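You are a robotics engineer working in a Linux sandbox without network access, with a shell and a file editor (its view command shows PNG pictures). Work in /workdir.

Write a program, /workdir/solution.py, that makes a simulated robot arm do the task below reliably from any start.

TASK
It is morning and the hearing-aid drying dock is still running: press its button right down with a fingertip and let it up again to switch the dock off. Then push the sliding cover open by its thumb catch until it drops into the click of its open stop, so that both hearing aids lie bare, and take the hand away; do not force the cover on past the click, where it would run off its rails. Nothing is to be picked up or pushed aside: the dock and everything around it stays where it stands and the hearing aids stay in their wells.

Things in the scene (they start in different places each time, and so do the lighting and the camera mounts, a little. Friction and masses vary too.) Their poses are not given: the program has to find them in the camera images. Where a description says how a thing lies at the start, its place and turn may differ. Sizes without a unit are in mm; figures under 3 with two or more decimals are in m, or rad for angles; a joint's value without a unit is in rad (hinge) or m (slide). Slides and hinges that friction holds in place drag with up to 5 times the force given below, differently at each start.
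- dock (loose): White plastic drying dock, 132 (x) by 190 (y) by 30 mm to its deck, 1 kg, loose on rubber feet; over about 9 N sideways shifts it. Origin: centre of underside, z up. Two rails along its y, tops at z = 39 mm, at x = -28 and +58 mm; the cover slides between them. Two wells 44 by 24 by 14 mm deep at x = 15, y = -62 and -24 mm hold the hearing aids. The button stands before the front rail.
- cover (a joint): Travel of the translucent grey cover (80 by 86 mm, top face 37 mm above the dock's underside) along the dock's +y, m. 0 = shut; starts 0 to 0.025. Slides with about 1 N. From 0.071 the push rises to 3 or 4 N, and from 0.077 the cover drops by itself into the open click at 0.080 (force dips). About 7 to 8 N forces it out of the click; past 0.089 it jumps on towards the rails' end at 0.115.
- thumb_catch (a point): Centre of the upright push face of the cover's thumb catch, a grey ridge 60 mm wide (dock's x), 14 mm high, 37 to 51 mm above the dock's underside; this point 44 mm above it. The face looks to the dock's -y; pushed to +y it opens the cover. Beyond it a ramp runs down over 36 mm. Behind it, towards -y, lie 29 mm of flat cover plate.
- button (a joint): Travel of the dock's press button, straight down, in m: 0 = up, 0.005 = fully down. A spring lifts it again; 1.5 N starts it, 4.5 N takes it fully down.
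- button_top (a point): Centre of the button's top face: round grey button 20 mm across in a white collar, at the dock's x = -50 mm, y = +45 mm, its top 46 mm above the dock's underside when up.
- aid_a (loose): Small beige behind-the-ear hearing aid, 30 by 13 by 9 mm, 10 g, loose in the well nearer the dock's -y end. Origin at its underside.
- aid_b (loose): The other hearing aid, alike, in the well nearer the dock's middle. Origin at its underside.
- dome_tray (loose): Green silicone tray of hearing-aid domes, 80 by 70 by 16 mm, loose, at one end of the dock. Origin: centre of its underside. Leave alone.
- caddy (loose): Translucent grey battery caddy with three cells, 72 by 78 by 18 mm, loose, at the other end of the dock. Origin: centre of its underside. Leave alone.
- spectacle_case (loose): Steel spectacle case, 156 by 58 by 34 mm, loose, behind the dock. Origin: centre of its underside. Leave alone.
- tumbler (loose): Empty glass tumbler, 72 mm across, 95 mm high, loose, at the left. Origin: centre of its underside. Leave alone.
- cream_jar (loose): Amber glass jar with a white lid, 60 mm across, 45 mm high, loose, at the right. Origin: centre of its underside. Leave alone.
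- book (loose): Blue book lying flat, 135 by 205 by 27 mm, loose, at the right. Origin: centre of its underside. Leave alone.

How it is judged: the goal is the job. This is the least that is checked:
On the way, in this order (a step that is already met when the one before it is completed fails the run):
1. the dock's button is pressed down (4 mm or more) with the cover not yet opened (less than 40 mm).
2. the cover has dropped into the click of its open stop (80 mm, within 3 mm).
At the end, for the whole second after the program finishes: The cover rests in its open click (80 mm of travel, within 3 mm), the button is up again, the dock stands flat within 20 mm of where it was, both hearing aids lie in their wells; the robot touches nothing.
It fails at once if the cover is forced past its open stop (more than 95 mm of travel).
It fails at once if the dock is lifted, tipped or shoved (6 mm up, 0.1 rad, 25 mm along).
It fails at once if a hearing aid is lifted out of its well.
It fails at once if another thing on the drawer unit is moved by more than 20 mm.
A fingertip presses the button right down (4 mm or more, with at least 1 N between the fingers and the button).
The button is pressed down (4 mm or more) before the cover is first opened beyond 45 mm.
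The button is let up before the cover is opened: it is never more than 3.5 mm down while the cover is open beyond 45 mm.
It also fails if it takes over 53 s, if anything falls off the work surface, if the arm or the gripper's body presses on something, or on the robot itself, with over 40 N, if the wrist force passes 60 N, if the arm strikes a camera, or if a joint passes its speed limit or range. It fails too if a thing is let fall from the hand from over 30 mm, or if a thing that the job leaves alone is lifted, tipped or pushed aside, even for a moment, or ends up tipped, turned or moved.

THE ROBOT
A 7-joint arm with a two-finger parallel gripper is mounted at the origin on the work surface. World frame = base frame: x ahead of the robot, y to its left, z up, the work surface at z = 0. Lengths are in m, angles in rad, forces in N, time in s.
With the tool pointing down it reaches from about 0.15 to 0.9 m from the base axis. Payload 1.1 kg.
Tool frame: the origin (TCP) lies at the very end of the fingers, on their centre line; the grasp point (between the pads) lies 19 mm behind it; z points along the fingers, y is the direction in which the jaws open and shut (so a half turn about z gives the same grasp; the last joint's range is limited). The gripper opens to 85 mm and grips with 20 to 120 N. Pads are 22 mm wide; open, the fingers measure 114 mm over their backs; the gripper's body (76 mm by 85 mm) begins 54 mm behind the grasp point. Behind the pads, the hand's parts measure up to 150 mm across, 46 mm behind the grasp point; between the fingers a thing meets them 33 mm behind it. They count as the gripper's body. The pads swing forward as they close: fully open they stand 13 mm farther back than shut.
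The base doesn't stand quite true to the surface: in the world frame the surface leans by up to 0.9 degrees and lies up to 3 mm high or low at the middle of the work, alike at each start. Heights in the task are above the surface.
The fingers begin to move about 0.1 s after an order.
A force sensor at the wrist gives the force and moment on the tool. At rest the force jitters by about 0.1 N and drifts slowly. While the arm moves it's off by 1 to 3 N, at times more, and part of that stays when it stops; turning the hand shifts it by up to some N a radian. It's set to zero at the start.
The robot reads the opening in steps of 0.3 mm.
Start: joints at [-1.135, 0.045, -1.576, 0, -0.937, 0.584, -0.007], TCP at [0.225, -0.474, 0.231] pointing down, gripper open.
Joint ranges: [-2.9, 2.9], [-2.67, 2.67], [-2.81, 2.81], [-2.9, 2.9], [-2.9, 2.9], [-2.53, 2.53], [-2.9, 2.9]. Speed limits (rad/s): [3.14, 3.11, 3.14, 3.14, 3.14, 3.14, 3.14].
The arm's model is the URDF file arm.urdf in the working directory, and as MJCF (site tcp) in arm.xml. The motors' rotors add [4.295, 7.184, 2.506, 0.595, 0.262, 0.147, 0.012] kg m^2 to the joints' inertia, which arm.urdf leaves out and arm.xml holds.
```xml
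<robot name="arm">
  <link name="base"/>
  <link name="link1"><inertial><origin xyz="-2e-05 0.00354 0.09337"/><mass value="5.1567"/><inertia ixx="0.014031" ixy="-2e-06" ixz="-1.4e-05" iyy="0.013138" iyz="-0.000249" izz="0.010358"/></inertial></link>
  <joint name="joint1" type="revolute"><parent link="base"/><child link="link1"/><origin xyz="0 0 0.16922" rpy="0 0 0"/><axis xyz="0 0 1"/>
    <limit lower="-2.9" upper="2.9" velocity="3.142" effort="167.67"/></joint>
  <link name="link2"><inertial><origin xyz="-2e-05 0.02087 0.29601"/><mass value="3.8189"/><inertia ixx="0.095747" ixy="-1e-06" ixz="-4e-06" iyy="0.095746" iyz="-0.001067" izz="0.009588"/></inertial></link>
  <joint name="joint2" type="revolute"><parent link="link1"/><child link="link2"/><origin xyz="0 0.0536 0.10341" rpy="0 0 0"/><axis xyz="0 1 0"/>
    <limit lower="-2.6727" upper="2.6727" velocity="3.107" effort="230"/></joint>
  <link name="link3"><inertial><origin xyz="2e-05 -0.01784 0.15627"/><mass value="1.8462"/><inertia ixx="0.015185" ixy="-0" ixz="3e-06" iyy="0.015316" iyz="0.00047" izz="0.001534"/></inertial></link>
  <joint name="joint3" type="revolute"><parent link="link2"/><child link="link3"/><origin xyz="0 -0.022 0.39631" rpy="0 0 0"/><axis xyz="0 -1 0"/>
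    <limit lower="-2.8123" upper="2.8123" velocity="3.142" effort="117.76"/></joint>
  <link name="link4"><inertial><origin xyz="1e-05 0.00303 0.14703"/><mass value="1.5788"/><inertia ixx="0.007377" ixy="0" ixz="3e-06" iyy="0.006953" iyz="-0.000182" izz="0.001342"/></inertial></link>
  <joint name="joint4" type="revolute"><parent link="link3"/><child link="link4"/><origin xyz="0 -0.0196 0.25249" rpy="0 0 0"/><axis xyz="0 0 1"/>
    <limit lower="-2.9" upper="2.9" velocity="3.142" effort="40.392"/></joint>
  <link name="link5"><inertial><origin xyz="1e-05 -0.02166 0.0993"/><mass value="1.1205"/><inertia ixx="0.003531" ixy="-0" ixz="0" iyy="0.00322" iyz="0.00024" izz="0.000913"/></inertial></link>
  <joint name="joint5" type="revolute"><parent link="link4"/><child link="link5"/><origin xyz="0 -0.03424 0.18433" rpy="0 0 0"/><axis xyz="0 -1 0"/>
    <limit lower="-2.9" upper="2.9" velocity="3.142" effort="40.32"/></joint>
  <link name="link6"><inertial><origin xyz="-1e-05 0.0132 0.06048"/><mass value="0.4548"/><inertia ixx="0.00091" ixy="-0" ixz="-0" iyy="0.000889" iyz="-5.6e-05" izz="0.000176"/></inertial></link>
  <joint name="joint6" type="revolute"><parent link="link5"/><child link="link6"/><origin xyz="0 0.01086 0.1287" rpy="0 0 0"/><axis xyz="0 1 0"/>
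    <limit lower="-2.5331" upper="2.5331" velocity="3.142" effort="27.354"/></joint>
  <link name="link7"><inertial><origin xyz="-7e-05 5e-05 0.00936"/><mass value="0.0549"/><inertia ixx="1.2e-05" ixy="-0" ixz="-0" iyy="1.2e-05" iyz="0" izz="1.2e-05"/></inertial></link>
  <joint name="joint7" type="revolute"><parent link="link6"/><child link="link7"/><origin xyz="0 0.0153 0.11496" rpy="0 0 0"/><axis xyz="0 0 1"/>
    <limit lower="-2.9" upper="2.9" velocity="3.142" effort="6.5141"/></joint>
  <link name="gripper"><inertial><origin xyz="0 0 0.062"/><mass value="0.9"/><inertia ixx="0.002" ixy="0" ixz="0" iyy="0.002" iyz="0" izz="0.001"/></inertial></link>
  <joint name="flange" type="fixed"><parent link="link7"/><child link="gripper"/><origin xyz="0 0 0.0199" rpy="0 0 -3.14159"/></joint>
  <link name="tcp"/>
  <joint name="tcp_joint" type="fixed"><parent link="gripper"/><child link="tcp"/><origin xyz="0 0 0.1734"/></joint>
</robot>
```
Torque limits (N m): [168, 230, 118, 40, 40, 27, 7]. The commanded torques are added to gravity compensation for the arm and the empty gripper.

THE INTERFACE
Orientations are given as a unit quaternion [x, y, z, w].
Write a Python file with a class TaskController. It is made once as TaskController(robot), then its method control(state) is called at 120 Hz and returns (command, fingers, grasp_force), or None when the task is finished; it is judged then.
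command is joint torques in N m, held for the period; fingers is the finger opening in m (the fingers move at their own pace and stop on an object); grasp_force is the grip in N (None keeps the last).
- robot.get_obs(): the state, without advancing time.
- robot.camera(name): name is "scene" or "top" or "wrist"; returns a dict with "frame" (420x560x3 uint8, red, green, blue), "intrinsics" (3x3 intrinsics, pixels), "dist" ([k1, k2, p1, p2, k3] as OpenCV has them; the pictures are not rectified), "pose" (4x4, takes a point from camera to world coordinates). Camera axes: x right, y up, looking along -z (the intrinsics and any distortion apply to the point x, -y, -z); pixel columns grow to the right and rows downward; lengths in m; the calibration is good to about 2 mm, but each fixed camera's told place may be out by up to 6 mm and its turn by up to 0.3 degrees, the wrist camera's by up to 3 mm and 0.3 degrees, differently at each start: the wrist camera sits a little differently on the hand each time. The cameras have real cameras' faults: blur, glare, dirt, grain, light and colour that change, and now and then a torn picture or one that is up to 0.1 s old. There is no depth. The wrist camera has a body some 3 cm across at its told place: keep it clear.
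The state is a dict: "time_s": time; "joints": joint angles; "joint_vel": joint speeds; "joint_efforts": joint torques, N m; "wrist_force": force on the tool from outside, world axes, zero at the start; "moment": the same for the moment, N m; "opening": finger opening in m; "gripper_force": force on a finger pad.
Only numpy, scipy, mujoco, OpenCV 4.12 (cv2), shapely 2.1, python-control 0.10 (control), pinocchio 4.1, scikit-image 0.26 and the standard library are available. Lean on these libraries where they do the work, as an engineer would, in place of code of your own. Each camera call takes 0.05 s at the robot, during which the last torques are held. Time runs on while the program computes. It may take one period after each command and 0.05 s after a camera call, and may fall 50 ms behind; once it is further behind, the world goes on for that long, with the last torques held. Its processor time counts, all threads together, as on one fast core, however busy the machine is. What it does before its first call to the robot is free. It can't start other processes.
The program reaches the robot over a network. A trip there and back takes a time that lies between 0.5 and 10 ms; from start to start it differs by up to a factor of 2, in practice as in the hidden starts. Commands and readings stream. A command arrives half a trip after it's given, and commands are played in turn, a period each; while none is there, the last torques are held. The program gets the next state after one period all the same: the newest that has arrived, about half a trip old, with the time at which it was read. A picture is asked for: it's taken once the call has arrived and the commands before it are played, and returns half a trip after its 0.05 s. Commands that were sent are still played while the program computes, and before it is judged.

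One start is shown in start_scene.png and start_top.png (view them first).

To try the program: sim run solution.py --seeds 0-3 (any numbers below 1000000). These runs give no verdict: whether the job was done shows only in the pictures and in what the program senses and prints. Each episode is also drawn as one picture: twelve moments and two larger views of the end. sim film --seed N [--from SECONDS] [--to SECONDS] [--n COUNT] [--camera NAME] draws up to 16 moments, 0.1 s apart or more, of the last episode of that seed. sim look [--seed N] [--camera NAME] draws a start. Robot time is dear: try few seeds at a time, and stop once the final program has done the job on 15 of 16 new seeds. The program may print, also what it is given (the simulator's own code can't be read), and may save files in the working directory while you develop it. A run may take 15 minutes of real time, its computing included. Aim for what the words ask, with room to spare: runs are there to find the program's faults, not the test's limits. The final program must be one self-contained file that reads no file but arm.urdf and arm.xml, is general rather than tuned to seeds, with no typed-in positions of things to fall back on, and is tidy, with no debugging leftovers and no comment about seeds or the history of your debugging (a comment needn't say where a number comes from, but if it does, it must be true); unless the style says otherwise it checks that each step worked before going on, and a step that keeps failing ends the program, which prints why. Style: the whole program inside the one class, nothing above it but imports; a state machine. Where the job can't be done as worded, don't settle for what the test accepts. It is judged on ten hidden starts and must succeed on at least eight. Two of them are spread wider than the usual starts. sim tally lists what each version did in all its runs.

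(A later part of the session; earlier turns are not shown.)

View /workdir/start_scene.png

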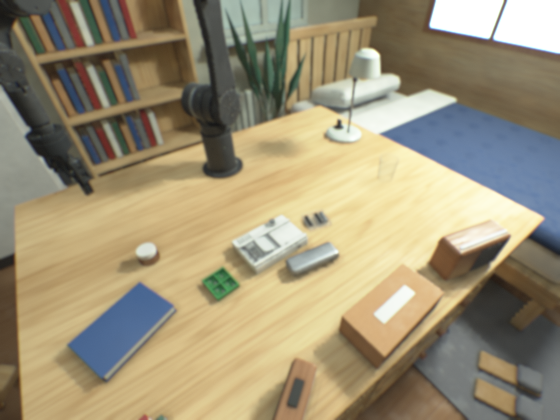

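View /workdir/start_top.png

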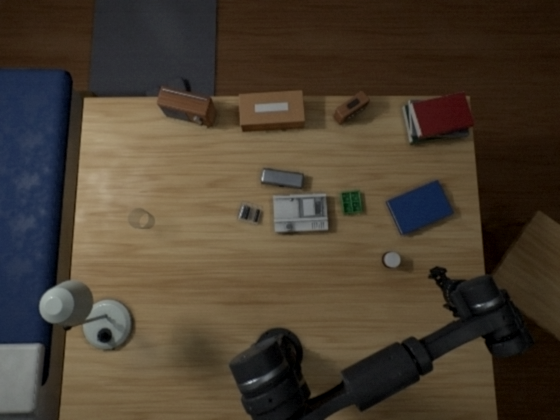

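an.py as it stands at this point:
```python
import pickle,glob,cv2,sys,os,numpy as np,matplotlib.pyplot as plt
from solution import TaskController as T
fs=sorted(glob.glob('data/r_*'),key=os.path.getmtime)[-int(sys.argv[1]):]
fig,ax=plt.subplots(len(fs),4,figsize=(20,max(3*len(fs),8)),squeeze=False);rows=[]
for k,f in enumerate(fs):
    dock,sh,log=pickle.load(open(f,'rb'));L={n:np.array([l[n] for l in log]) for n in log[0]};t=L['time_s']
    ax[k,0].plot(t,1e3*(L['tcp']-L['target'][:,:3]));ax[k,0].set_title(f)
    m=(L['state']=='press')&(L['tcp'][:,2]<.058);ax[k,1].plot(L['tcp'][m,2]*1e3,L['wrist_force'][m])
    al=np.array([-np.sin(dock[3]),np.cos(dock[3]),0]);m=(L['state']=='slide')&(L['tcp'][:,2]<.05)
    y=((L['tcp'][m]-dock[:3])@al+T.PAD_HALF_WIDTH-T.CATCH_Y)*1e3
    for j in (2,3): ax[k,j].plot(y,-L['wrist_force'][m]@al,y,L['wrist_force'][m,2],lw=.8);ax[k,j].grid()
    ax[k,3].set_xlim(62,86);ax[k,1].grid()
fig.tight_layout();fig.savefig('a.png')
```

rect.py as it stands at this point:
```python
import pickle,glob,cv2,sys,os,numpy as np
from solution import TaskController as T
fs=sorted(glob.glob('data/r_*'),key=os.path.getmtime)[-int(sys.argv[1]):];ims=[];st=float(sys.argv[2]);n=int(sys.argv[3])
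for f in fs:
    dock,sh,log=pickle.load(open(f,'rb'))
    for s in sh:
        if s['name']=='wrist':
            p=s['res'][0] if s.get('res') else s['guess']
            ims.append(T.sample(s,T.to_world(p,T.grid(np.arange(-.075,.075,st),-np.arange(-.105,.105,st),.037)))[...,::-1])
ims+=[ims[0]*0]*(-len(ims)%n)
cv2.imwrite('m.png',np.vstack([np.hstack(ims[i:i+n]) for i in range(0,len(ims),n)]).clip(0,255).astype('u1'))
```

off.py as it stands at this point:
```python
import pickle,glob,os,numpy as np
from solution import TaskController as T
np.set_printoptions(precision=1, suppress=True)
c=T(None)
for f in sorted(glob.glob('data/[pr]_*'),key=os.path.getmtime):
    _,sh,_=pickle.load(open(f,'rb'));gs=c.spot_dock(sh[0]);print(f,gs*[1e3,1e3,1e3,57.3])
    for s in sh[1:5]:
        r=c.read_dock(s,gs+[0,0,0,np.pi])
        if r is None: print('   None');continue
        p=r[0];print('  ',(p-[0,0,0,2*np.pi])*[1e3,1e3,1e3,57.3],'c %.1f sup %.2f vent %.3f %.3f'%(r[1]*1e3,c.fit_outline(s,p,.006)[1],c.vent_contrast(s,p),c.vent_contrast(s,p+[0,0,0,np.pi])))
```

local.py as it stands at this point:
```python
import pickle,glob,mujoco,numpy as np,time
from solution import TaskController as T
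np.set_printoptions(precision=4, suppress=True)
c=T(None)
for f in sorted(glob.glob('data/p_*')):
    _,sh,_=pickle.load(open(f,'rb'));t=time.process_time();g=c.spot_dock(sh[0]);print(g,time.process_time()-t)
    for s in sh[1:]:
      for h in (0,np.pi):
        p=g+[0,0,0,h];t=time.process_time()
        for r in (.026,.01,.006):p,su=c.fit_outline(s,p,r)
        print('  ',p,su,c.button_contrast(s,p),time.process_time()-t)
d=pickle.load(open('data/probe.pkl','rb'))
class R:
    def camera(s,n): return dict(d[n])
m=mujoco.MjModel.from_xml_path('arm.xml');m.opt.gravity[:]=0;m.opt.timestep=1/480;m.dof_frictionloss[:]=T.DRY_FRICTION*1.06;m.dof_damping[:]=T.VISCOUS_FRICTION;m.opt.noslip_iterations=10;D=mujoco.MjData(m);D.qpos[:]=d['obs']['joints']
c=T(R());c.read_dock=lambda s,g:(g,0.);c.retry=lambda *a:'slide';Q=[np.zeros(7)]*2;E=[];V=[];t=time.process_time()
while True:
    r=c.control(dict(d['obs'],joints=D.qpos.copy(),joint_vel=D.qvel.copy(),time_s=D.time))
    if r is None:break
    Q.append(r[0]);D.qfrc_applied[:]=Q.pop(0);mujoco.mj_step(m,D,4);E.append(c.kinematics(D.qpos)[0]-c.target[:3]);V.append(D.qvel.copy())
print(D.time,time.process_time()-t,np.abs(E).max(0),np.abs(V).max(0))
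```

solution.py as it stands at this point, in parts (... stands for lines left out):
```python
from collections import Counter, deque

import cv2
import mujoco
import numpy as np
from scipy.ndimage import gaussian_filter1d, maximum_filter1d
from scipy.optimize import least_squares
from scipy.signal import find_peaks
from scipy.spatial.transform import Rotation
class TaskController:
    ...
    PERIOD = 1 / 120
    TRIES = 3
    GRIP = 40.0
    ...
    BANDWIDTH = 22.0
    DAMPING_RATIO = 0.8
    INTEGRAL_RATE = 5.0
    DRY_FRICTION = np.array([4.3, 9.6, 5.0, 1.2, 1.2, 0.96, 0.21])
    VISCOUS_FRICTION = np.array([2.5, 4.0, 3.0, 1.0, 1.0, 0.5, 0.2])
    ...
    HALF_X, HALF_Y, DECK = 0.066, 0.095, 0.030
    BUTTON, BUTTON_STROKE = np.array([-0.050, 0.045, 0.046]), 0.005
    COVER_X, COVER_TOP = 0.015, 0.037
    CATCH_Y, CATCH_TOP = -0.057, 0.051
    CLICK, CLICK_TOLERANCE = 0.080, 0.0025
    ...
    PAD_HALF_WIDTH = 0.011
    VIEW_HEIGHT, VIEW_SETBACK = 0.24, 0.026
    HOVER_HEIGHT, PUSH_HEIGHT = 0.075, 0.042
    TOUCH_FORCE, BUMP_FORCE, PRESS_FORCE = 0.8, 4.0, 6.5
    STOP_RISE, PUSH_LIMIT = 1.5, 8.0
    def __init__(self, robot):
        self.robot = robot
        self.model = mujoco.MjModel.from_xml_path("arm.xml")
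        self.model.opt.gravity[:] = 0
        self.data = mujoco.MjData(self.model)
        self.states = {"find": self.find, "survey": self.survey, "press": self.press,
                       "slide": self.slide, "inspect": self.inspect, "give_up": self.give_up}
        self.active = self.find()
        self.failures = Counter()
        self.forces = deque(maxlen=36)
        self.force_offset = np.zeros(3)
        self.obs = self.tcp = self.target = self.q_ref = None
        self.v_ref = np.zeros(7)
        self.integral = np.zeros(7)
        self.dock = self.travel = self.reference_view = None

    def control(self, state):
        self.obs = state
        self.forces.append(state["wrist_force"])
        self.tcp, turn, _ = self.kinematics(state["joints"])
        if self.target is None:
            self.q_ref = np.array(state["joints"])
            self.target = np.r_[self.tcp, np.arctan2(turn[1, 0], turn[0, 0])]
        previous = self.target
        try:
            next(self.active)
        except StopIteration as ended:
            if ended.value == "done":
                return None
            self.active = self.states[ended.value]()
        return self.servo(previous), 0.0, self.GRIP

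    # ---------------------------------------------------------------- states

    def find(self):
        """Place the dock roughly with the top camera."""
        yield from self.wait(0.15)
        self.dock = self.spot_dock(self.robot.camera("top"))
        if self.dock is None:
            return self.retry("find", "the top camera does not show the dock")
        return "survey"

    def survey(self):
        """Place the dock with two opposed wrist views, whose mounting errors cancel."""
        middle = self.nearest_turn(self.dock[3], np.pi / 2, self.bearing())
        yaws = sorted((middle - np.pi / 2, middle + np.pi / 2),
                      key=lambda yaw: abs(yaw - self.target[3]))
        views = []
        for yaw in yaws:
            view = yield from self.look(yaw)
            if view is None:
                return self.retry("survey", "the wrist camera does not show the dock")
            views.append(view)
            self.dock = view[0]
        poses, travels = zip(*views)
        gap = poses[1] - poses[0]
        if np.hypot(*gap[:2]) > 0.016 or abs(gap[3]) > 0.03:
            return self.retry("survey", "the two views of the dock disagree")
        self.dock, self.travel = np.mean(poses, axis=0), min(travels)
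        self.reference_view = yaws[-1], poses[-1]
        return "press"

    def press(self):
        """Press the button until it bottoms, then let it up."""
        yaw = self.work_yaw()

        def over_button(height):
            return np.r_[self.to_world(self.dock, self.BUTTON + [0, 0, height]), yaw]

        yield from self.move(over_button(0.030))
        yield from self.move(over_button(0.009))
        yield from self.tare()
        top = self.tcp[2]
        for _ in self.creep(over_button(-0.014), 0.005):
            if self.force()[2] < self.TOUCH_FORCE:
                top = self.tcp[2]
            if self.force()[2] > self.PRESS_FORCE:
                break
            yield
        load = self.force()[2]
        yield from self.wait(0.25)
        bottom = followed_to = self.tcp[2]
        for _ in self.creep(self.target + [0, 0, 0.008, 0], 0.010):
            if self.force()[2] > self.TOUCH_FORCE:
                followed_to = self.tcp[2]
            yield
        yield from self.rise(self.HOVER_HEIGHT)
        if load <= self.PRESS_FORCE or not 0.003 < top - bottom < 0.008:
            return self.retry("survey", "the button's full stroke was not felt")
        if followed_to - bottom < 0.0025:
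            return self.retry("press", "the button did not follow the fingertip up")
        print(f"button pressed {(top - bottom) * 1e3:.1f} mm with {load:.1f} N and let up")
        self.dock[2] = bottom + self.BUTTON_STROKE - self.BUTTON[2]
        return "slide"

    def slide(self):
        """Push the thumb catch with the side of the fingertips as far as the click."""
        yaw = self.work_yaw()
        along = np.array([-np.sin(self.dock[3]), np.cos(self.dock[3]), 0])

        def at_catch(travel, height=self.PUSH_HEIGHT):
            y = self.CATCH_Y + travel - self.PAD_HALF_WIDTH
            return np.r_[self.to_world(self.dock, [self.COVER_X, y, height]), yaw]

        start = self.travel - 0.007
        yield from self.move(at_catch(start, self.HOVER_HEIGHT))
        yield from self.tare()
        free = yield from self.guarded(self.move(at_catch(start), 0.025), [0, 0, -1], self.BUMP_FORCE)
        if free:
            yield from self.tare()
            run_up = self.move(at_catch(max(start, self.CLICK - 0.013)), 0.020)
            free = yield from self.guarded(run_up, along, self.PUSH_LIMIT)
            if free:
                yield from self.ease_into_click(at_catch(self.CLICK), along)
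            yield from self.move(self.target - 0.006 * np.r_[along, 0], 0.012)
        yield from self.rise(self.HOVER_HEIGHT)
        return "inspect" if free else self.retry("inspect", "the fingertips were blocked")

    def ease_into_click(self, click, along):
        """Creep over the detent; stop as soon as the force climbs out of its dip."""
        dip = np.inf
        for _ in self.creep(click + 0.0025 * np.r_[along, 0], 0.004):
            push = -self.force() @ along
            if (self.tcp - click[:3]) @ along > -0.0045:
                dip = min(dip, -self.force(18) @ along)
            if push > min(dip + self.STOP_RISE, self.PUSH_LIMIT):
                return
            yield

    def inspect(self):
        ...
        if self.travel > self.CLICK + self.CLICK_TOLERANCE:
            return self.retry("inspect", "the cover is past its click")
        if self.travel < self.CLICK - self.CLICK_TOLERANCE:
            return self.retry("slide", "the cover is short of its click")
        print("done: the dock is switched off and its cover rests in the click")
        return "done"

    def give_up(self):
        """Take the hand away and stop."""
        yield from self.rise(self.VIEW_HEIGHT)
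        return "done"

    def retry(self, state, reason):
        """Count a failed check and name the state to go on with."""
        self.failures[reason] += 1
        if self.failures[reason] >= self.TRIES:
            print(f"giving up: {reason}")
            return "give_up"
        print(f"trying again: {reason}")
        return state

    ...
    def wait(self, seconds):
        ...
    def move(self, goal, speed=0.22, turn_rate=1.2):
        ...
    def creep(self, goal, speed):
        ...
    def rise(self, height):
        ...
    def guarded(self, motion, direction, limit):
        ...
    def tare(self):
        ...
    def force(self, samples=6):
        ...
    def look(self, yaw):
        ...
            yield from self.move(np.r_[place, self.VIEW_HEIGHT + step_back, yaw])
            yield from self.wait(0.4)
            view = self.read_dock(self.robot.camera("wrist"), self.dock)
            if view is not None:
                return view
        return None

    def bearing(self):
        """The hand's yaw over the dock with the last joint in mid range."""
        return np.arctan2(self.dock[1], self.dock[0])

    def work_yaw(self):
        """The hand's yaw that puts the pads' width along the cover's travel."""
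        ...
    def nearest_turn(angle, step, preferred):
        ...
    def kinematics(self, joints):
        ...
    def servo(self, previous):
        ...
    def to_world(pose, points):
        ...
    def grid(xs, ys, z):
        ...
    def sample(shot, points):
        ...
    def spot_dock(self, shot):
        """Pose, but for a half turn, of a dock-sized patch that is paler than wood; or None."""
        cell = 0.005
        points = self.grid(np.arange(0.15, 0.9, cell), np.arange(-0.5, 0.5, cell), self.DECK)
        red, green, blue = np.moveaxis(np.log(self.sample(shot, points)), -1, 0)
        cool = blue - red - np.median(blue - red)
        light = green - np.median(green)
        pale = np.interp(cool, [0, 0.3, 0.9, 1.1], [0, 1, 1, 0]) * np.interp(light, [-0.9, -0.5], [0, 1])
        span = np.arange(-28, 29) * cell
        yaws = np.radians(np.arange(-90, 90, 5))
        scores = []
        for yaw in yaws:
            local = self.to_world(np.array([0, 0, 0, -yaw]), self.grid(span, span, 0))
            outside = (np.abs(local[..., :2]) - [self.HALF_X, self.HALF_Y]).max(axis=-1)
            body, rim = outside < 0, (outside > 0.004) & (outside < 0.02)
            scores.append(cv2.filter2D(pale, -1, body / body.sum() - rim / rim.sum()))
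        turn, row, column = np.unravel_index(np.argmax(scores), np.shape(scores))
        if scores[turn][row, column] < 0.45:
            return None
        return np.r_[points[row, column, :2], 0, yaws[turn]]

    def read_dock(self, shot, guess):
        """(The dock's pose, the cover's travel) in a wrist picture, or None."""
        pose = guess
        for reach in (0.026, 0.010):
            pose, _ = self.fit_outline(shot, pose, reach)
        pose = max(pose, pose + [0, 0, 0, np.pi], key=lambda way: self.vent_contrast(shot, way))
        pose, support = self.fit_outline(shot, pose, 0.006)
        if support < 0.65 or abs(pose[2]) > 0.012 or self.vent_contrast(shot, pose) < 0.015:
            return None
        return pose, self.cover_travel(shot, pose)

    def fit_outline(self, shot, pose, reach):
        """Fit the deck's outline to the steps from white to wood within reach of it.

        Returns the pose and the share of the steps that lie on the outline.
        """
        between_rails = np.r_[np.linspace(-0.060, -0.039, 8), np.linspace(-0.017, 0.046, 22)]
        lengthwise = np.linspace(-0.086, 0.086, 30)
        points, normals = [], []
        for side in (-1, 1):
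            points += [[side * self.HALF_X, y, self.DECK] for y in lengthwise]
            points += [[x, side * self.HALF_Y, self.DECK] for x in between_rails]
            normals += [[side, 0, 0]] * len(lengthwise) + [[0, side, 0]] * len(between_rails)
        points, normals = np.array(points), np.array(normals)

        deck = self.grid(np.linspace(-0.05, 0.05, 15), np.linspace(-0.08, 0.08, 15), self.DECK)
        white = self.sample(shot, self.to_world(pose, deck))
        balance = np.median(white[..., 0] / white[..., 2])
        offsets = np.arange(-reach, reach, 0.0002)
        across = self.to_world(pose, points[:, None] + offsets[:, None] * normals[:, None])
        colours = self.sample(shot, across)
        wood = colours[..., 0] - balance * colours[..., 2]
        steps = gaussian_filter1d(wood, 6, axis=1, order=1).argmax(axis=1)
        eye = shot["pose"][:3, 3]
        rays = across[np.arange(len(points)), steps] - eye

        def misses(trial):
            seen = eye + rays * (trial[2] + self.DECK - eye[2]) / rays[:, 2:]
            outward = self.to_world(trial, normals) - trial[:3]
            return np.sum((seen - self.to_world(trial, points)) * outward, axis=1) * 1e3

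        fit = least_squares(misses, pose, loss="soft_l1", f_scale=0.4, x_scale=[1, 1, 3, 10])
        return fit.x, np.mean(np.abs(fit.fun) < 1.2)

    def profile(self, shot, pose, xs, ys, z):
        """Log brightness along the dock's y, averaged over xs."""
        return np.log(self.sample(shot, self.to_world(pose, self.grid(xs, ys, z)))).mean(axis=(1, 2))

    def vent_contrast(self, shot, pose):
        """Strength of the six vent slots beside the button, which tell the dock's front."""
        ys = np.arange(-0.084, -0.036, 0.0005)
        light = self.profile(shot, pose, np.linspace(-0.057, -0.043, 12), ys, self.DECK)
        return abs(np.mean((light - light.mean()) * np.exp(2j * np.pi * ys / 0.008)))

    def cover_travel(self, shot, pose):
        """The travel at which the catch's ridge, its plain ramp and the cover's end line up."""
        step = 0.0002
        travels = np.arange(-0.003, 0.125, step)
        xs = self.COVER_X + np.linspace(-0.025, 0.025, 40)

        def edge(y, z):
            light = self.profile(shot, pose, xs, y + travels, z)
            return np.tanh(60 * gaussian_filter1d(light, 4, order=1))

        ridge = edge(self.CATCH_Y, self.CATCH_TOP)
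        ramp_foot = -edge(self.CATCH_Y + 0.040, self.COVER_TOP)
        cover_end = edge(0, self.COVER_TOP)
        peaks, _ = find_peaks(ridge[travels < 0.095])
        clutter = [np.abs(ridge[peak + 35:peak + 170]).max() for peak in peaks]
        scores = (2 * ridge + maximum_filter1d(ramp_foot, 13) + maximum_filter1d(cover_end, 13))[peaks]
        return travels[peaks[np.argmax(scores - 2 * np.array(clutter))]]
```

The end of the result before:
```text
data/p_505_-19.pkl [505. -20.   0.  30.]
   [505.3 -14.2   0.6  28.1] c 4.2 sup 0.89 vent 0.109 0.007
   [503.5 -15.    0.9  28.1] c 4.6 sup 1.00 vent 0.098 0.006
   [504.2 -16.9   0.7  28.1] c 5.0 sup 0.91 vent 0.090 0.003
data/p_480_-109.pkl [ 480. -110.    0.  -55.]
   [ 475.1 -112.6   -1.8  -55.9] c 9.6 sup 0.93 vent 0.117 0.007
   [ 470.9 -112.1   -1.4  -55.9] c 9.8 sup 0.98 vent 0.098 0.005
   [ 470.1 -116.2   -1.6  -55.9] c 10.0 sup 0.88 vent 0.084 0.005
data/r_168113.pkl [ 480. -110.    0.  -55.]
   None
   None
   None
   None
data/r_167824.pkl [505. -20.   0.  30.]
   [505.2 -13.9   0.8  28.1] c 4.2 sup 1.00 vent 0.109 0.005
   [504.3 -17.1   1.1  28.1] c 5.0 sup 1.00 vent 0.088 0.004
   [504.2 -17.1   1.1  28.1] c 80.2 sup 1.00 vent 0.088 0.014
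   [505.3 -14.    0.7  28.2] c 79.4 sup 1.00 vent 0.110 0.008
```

```bash
cd /workdir; cat solution.py devtail.py > dev.py; sim run dev.py --seeds 0,2,5,6; python an.py 4; python rect.py 4 .0005 6
```

View /workdir/a.png

View /workdir/m.png

```text
seed 0: ran (27.52 s, 0.07 s of it while the program computed)
  peaks (forces smoothed over 0.04 s; joint_speed as a share of its limit): {'wrist_N': 9.24, 'joint_speed': 0.7}
  printed:
    view ([538.1, 51.7, 1.6, -31.0], 7.2)
    view ([533.8, 47.8, 1.4, -31.1], 7.6)
    button pressed 5.1 mm with 6.9 N and let up
    view ([533.8, 47.9, 1.3, -31.1], 78.8)
    cover at 78.8 mm, dock moved 0.1 mm
    done: the dock is switched off and its cover rests in the click
    id 163341
seed 2: ran (26.39 s, 0.08 s of it while the program computed)
  peaks (forces smoothed over 0.04 s; joint_speed as a share of its limit): {'wrist_N': 9.35, 'joint_speed': 0.7}
  printed:
    view ([475.1, -112.6, -0.8, -55.9], 9.4)
    view ([470.2, -116.5, -1.2, -55.9], 9.8)
    button pressed 5.1 mm with 7.2 N and let up
    view ([470.2, -116.5, -1.1, -55.8], 79.2)
    cover at 79.2 mm, dock moved 0.0 mm
    done: the dock is switched off and its cover rests in the click
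    id 168113
seed 5: ran (26.86 s, 0.08 s of it while the program computed)
  peaks (forces smoothed over 0.04 s; joint_speed as a share of its limit): {'wrist_N': 8.75, 'joint_speed': 0.7}
  printed:
    view ([576.4, 71.7, -0.3, -24.5], 16.2)
    view ([577.5, 73.7, -0.2, -24.5], 17.0)
    button pressed 5.1 mm with 6.7 N and let up
    view ([577.5, 73.7, -0.5, -24.4], 79.4)
    cover at 79.4 mm, dock moved 0.0 mm
    done: the dock is switched off and its cover rests in the click
    id 166038
seed 6: ran (27.48 s, 0.12 s of it while the program computed)
  peaks (forces smoothed over 0.04 s; joint_speed as a share of its limit): {'wrist_N': 9.3, 'joint_speed': 0.71}
  printed:
    view ([491.0, 33.8, 2.0, -3.2], 7.6)
    view ([490.1, 31.0, 2.1, -3.2], 8.2)
    button pressed 5.1 mm with 6.8 N and let up
    view ([490.1, 30.9, 2.3, -3.2], 79.4)
    cover at 79.4 mm, dock moved 0.1 mm
    done: the dock is switched off and its cover rests in the click
    id 166391
seed 0 drawn, picture: /workdir/pics/film_11_0.png
seed 2 drawn, picture: /workdir/pics/film_11_2.png
seed 5 drawn, picture: /workdir/pics/film_11_5.png
seed 6 drawn, picture: /workdir/pics/film_11_6.png
4 run
```

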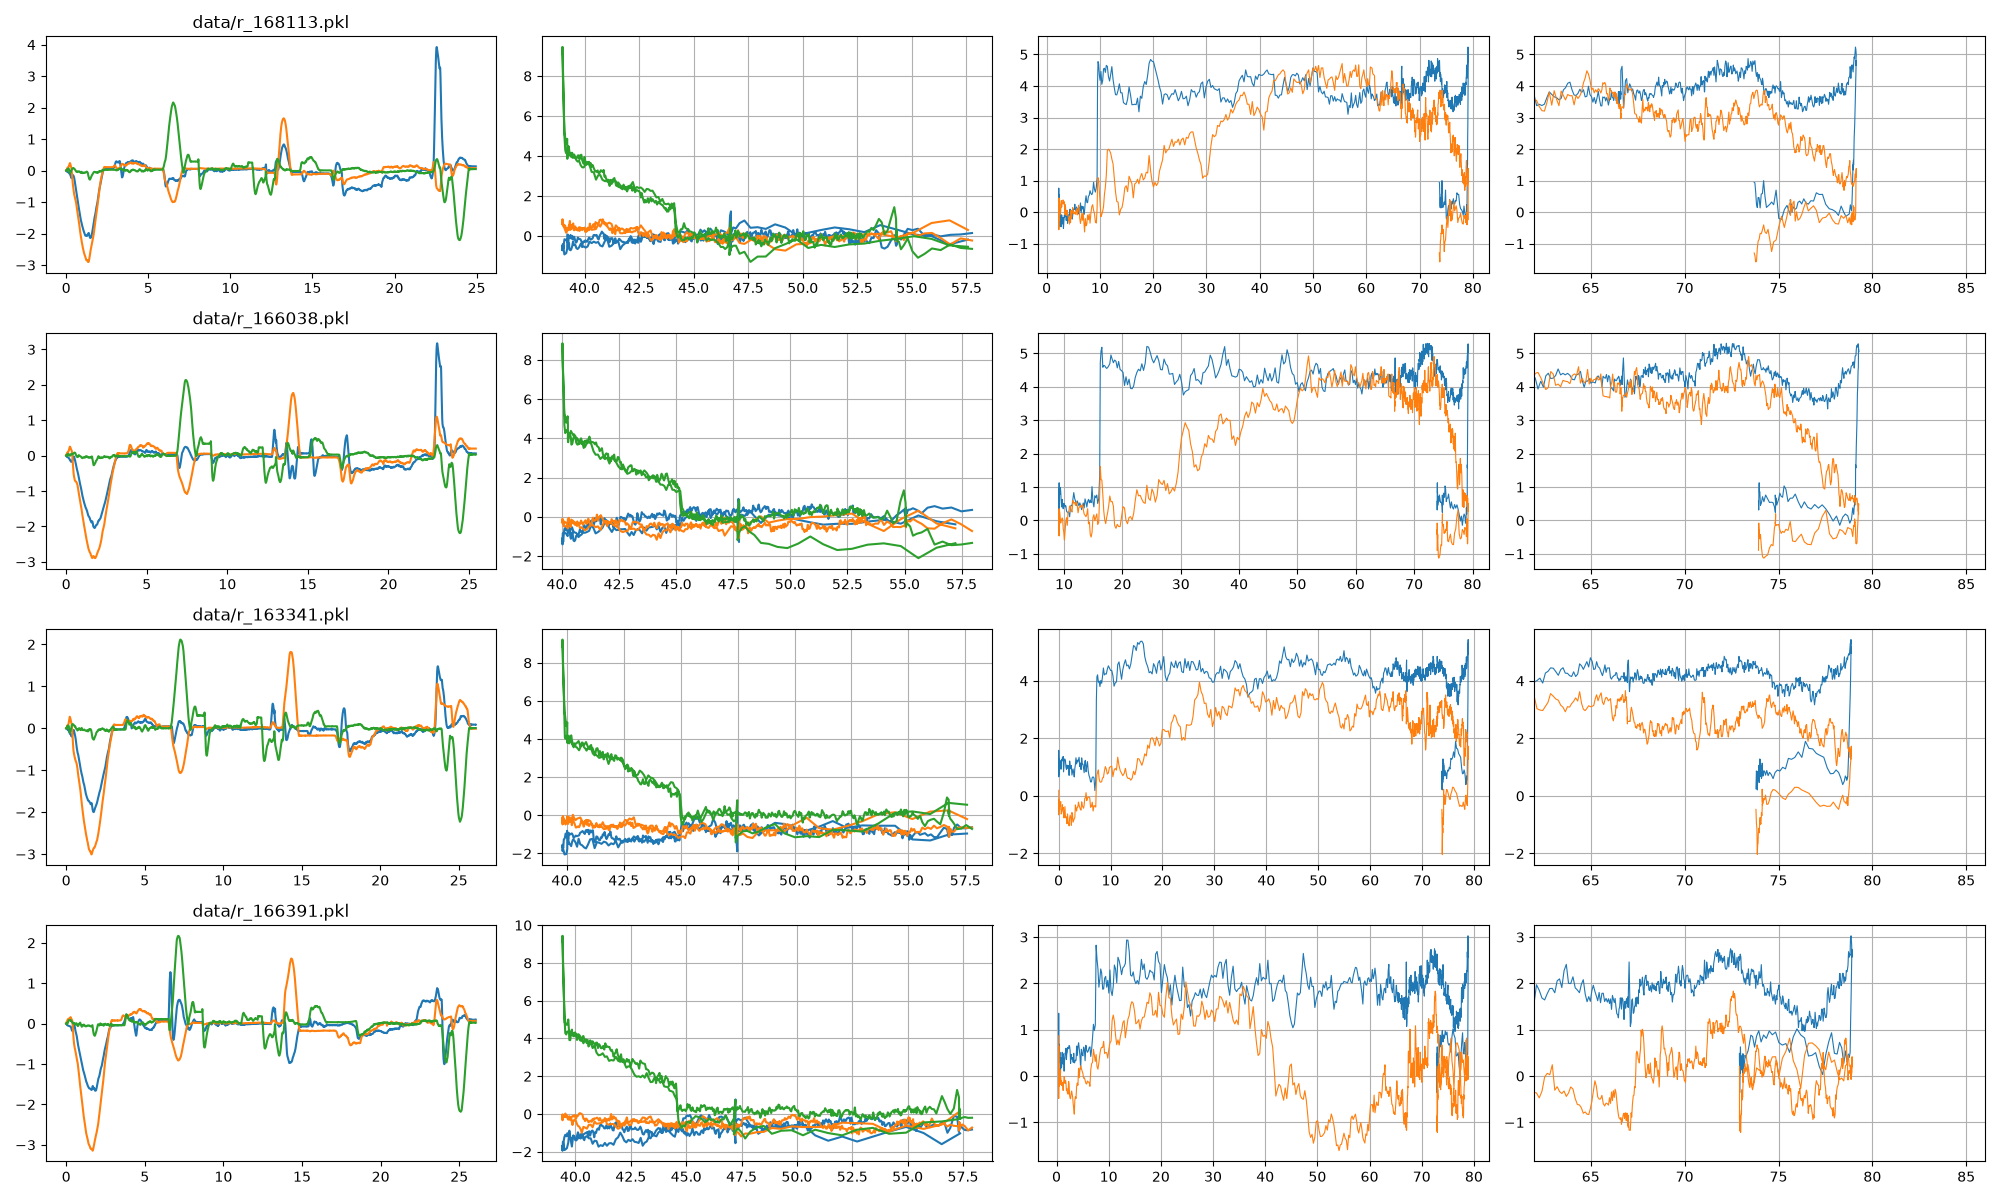

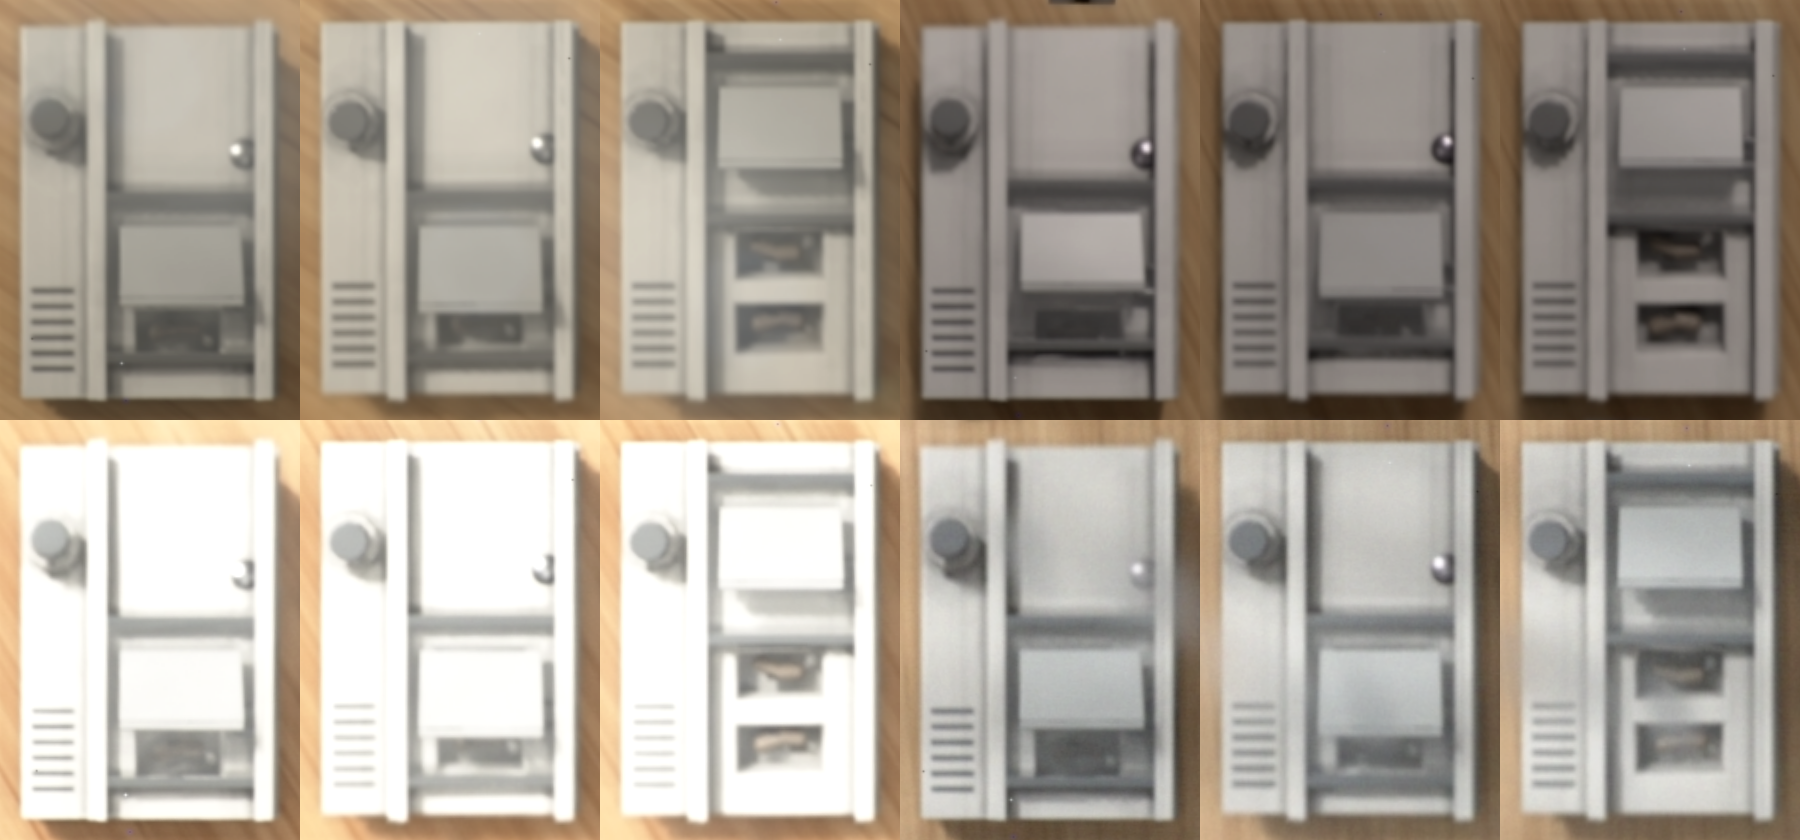

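```bash
cd /workdir; python - <<'E'
s=open('solution.py').read()
def between(a,b,new):
    global s
    i=s.index(a);j=s.index(b,i) if b else len(s);s=s[:i]+new+s[j:]
def rep(a,b):
    global s
    assert s.count(a)==1,a
    s=s.replace(a,b)
rep("    TRIES = 3\n","    TRIES, LAST_RETRY_TIME = 3, 40.0\n")
rep("from collections import Counter, deque\n","from collections import Counter, deque\nfrom itertools import cycle\n")
rep("        self.failures = Counter()\n","        self.failures = Counter()\n        self.fixed_cameras = cycle((\"top\", \"scene\"))\n")
rep("self.obs = self.tcp = self.target = self.q_ref","self.obs = self.tcp = self.home = self.target = self.q_ref")
rep("self.dock = self.travel = self.reference_view","self.dock = self.reference_view")
rep("            self.target = np.r_[self.tcp,","            self.home = self.target = np.r_[self.tcp,")
between("    def find(","    def press(",'''    def find(self):
        """With the arm out of the way, place the dock roughly with a fixed camera."""
        yield from self.move(self.home)
        yield from self.wait(0.15)
        self.dock = self.spot_dock(self.robot.camera(next(self.fixed_cameras)))
        if self.dock is None:
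            return self.retry("find", "the fixed cameras do not show the dock")
        return "survey"

    def survey(self):
        """Place the dock with two opposed wrist views, whose mounting errors cancel."""
        middle = self.nearest_turn(self.dock[3], np.pi / 2, self.bearing())
        yaws = sorted((middle - np.pi / 2, middle + np.pi / 2),
                      key=lambda yaw: abs(yaw - self.target[3]))
        poses = []
        for yaw in yaws:
            pose, _ = yield from self.look(yaw, either_way_round=True)
            if pose is None:
                return self.retry("find", "the wrist camera does not show the dock")
            poses.append(pose)
            self.dock = pose
        gap = poses[1] - poses[0]
        if np.hypot(*gap[:2]) > 0.016 or abs(gap[3]) > 0.03:
            return self.retry("survey", "the two views of the dock disagree")
        self.dock = np.mean(poses, axis=0)
        self.reference_view = yaws[-1], poses[-1]
        return "press"

''')
rep('''        start = self.travel - 0.007
''','''        start = -0.006  # behind the catch even when the cover is quite shut
''')
rep("at_catch(max(start, self.CLICK - 0.013))","at_catch(self.CLICK - 0.013)")
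between("            push = -self.force() @ along","    def give_up",'''            push, to_go = -self.force() @ along, (click[:3] - self.tcp) @ along
            if to_go < 0.0045:
                dip = min(dip, -self.force(18) @ along)
            if push > self.PUSH_LIMIT or (to_go < 0.002 and push > dip + self.STOP_RISE):
                return
            yield

    def inspect(self):
        """With the hand away, see that the cover is in its click and the dock has stayed."""
        yaw, before = self.reference_view
        pose, shot = yield from self.look(yaw)
        if pose is None:
            return self.retry("inspect", "the wrist camera does not show the dock")
        travel, shift = self.cover_travel(shot, pose), np.hypot(*(pose - before)[:2])
        print(f"cover at {travel * 1e3:.1f} mm, dock moved {shift * 1e3:.1f} mm")
        if shift > 0.005:
            return self.retry("inspect", "the dock has shifted")
        if travel > self.CLICK + self.CLICK_TOLERANCE:
            return self.retry("inspect", "the cover is past its click")
        if travel < self.CLICK - self.CLICK_TOLERANCE:
            self.dock[:2] += (pose - before)[:2]
            self.reference_view = yaw, pose
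            return self.retry("slide", "the cover is short of its click")
        print("done: the button was pressed and the cover rests in its click")
        return "done"

''')
rep("if self.failures[reason] >= self.TRIES:",'if self.failures[reason] >= self.TRIES or self.obs["time_s"] > self.LAST_RETRY_TIME:')
between("    def look(","    def bearing",'''    def look(self, yaw, either_way_round=False):
        """View the dock from above; return its pose (None if not seen) and the picture."""
        place = self.dock[:2] - self.VIEW_SETBACK * np.array([np.cos(yaw), np.sin(yaw)])
        for step_back in (0, 0.02, 0.05):
            yield from self.move(np.r_[place, self.VIEW_HEIGHT + step_back, yaw])
            yield from self.wait(0.4)
            shot = self.robot.camera("wrist")
            pose = self.read_dock(shot, self.dock, either_way_round)
            if pose is not None:
                break
        return pose, shot

''')
between("    def read_dock(","    def fit_outline",'''    def read_dock(self, shot, pose, either_way_round):
        """Refine the dock's pose in a wrist picture; None if its outline is not there."""
        for reach in (0.026, 0.010):
            pose, _ = self.fit_outline(shot, pose, reach)
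        if either_way_round:
            pose = max(pose, pose + [0, 0, 0, np.pi], key=lambda way: self.well_end_detail(shot, way))
        pose, support = self.fit_outline(shot, pose, 0.006)
        return pose if support > 0.78 and abs(pose[2]) < 0.012 else None

''')
between("    def vent_contrast","    def cover_travel",'''    def well_end_detail(self, shot, pose):
        """Edge strength at the dock's -y end; with the cover shut the other end is blank."""
        xs, ys = np.linspace(-0.012, 0.012, 24), np.arange(-0.088, -0.034, 0.001)
        return np.abs(gaussian_filter1d(self.profile(shot, pose, xs, ys, self.DECK), 1, order=1)).sum()

''')
open('solution.py','w').write(s)
s=open('devtail.py').read()
between("    def read_dock","    def control",'''    def read_dock(s,shot,guess,e):
        r=super().read_dock(shot,guess,e);s.shots[-1]['res']=None if r is None else (r,)
        print('view',None if r is None else np.round(r*[1e3,1e3,1e3,57.3],1).tolist());return r
''')
open('devtail.py','w').write(s)
E
cat > off.py <<'E'
import pickle,glob,os,cv2,numpy as np
from solution import TaskController as T
np.set_printoptions(precision=1, suppress=True)
c=T(None);rg=np.random.default_rng(0)
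for f in sorted(glob.glob('data/[pr]_*'),key=os.path.getmtime):
    _,sh,_=pickle.load(open(f,'rb'));gs=c.spot_dock(sh[0]);print(f,gs*[1e3,1e3,1e3,57.3])
    for s in sh[1:5]:
        e=s.get('state')!='inspect'
        p=c.read_dock(s,gs,e)
        if p is None: print('   None');continue
        t=c.cover_travel(s,p);no=0;er=[]
        for i in range(20):
            im=cv2.GaussianBlur(s['frame'].astype('f4'),(0,0),rg.uniform(.3,1.3))*rg.uniform(.4,1.35)*rg.uniform(.92,1.08,3)
            z=dict(s,frame=(im+rg.normal(0,rg.uniform(0,6),im.shape)).clip(0,255).astype('u1'))
            q=c.read_dock(z,p*[1,1,0,1]+rg.uniform(-1,1,4)*[.016,.016,0,.09]-[0,0,0,np.pi*e*(i%2)],e)
            if q is None:no+=1
            else: er.append(np.r_[(q-p)*[1e3,1e3,1e3,57.3],(c.cover_travel(z,q)-t)*1e3])
        print('  ',p*[1e3,1e3,1e3,57.3],'c %.1f sup %.2f det %.2f %.2f'%(t*1e3,c.fit_outline(s,p,.006)[1],c.well_end_detail(s,p),c.well_end_detail(s,p+[0,0,0,np.pi])),'| rej',no,np.abs(er).max(0))
E
python off.py
mkdir -p looks; for s in $(seq 20 39); do f=$(sim look --seed $s --camera top | cut -d' ' -f2); mv $f looks/top_$s.png; done; for s in $(seq 20 23); do f=$(sim look --seed $s --camera scene | cut -d' ' -f2); mv $f looks/scene_$s.png; done
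cat > lk.py <<'E'
import pickle,glob,cv2,numpy as np
src=open('solution.py').read().replace("        if scores[turn]","        self.sc=scores[turn][row,column]\n        if scores[turn]");exec(src)
c=TaskController(None);D=pickle.load(open('data/probe.pkl','rb'));o=[]
print(c.spot_dock(D['scene']),c.sc)
for f in sorted(glob.glob('looks/*')):
    d=dict(D[f[6:].split('_')[0]],frame=cv2.imread(f)[...,::-1].copy());p=c.spot_dock(d);print(f,None if p is None else np.round(p*[1e3,1e3,1,57.3]),round(c.sc,2))
    im=c.sample(d,c.grid(np.arange(.25,.8,.002),np.arange(-.3,.3,.002),.03))[...,::-1].clip(0,255).astype('u1').copy()
    if p is not None: cv2.polylines(im,[((c.to_world(p,np.array([[1,1,0],[1,-1,0],[-1,-1,0],[-1,1,0]])*[.066,.095,0])[:,:2]-[.25,-.3])/.002).astype('i4')],True,(0,0,255))
    o.append(im)
cv2.imwrite('m.png',np.vstack([np.hstack(o[i:i+6]) for i in range(0,24,6)]))
E
python lk.py
```

View /workdir/m.png

```text
data/p_505_-19.pkl [505. -20.   0.  30.]
   [505.3 -14.2   0.6  28.1] c 4.2 sup 0.88 det 1.73 1.28 | rej 8 [0.3 0.2 0.8 0.1 0.2]
   [503.5 -15.    0.9  28.1] c 4.6 sup 1.00 det 1.54 0.02 | rej 4 [0.1 0.1 0.3 0.2 0.2]
   [504.2 -16.9   0.8  28.1] c 5.0 sup 0.91 det 1.21 0.03 | rej 4 [0.2 0.2 0.7 0.2 0.6]
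data/p_480_-109.pkl [ 480. -110.    0.  -55.]
   [ 475.1 -112.6   -1.8  -55.9] c 9.6 sup 0.93 det 1.59 0.03 | rej 4 [0.1 0.1 0.5 0.2 0.2]
   [ 470.9 -112.1   -1.3  -55.9] c 10.0 sup 0.98 det 1.68 0.03 | rej 6 [0.3 0.3 0.6 0.1 0.4]
   [ 470.2 -116.2   -1.8  -56. ] c 9.8 sup 0.89 det 1.52 0.05 | rej 10 [0.3 0.2 0.7 0.1 0.4]
data/r_167824.pkl [505. -20.   0.  30.]
   [505.2 -13.9   0.8  28.1] c 4.2 sup 1.00 det 1.74 0.03 | rej 6 [0.2 0.2 0.7 0.1 0.2]
   [504.3 -17.1   1.1  28.1] c 5.0 sup 1.00 det 1.33 0.03 | rej 5 [0.2 0.2 0.6 0.1 0.4]
   [504.2 -17.2   1.1  28.1] c 80.2 sup 1.00 det 2.05 1.52 | rej 4 [0.2 0.2 0.6 0.2 0.2]
   [505.3 -14.    0.8  28.2] c 79.4 sup 1.00 det 2.65 1.35 | rej 6 [0.3 0.1 0.8 0.2 0.2]
data/r_168113.pkl [ 480. -110.    0.  -55.]
   [ 475.1 -112.6   -0.8  -55.9] c 9.4 sup 0.98 det 1.42 0.03 | rej 13 [0.1 0.4 0.2 0.1 0.6]
   [ 470.2 -116.5   -1.1  -55.9] c 9.8 sup 1.00 det 1.52 0.02 | rej 11 [0.2 0.3 0.7 0.1 0.4]
   [ 470.2 -116.5   -1.1  -55.8] c 79.4 sup 1.00 det 1.42 1.12 | rej 5 [0.1 0.4 2.2 0.2 0.6]
data/r_166038.pkl [575.  70.   0. -25.]
   [576.4  71.7  -0.3 -24.5] c 16.2 sup 1.00 det 2.98 0.05 | rej 6 [0.1 0.2 0.4 0.1 0.2]
   [577.5  73.7  -0.2 -24.5] c 17.0 sup 1.00 det 2.33 0.03 | rej 4 [0.2 0.2 1.1 0.3 0.6]
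   [577.5  73.7  -0.5 -24.4] c 79.4 sup 1.00 det 2.63 1.60 | rej 5 [0.1 0.1 0.7 0.4 0.2]
data/r_163341.pkl [540.  50.   0. -30.]
   [538.1  51.7   1.6 -31. ] c 7.2 sup 1.00 det 1.32 0.00 | rej 2 [0.6 0.8 2.7 0.2 1. ]
   [533.8  47.9   1.4 -31.1] c 7.6 sup 1.00 det 1.30 0.00 | rej 3 [0.5 1.  3.6 0.1 0.8]
   [533.8  47.9   1.3 -31.1] c 78.8 sup 1.00 det 1.29 0.91 | rej 4 [0.4 0.9 3.4 0.1 1.4]
data/r_166391.pkl [490.  30.   0.  -5.]
   [491.   33.8   2.   -3.2] c 7.6 sup 1.00 det 1.66 0.12 | rej 6 [0.2 0.2 1.  0.5 0.4]
   [490.   31.    2.1  -3.2] c 8.2 sup 1.00 det 1.34 0.11 | rej 8 [0.3 0.1 1.5 0.1 0.6]
   [490.1  30.9   2.2  -3.1] c 79.4 sup 1.00 det 1.20 1.38 | rej 10 [0.2 0.4 2.6 0.2 0.6]
[ 0.48       -0.115       0.         -0.95993109] 0.7065505067867855
looks/scene_20.png [520. -20.   0.  15.] 0.75
looks/scene_21.png [ 560. -465.    0.   15.] 0.64
looks/scene_22.png [585. -55.   0.  10.] 0.61
looks/scene_23.png [580. -75.   0. -40.] 0.84
looks/top_20.png [530.  20.   0.  15.] 0.73
looks/top_21.png [585.   0.   0. -10.] 0.76
looks/top_22.png [575. -60.   0.  10.] 0.77
looks/top_23.png [560. -65.   0. -35.] 0.87
looks/top_24.png [ 540. -125.    0.   10.] 0.77
looks/top_25.png [ 565. -170.    0.  -30.] 0.83
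looks/top_26.png [ 515. -125.    0.   20.] 0.8
looks/top_27.png [ 520. -120.    0.  -40.] 0.92
looks/top_28.png [490. 130.   0.  -5.] 0.74
looks/top_29.png [610. -15.   0.  -5.] 0.79
looks/top_30.png [ 480. -115.    0.   20.] 0.71
looks/top_31.png [520. -30.   0. -20.] 0.79
looks/top_32.png [580. -40.   0. -15.] 0.8
looks/top_33.png [580.  20.   0.  -5.] 0.69
looks/top_34.png [535.   5.   0. -20.] 0.84
looks/top_35.png [ 555. -110.    0.   25.] 0.8
looks/top_36.png [520.  50.   0. -10.] 0.76
looks/top_37.png [470.  70.   0.   5.] 0.85
looks/top_38.png [510. -90.   0. -10.] 0.83
looks/top_39.png [610. 120.   0. -20.] 0.6
```

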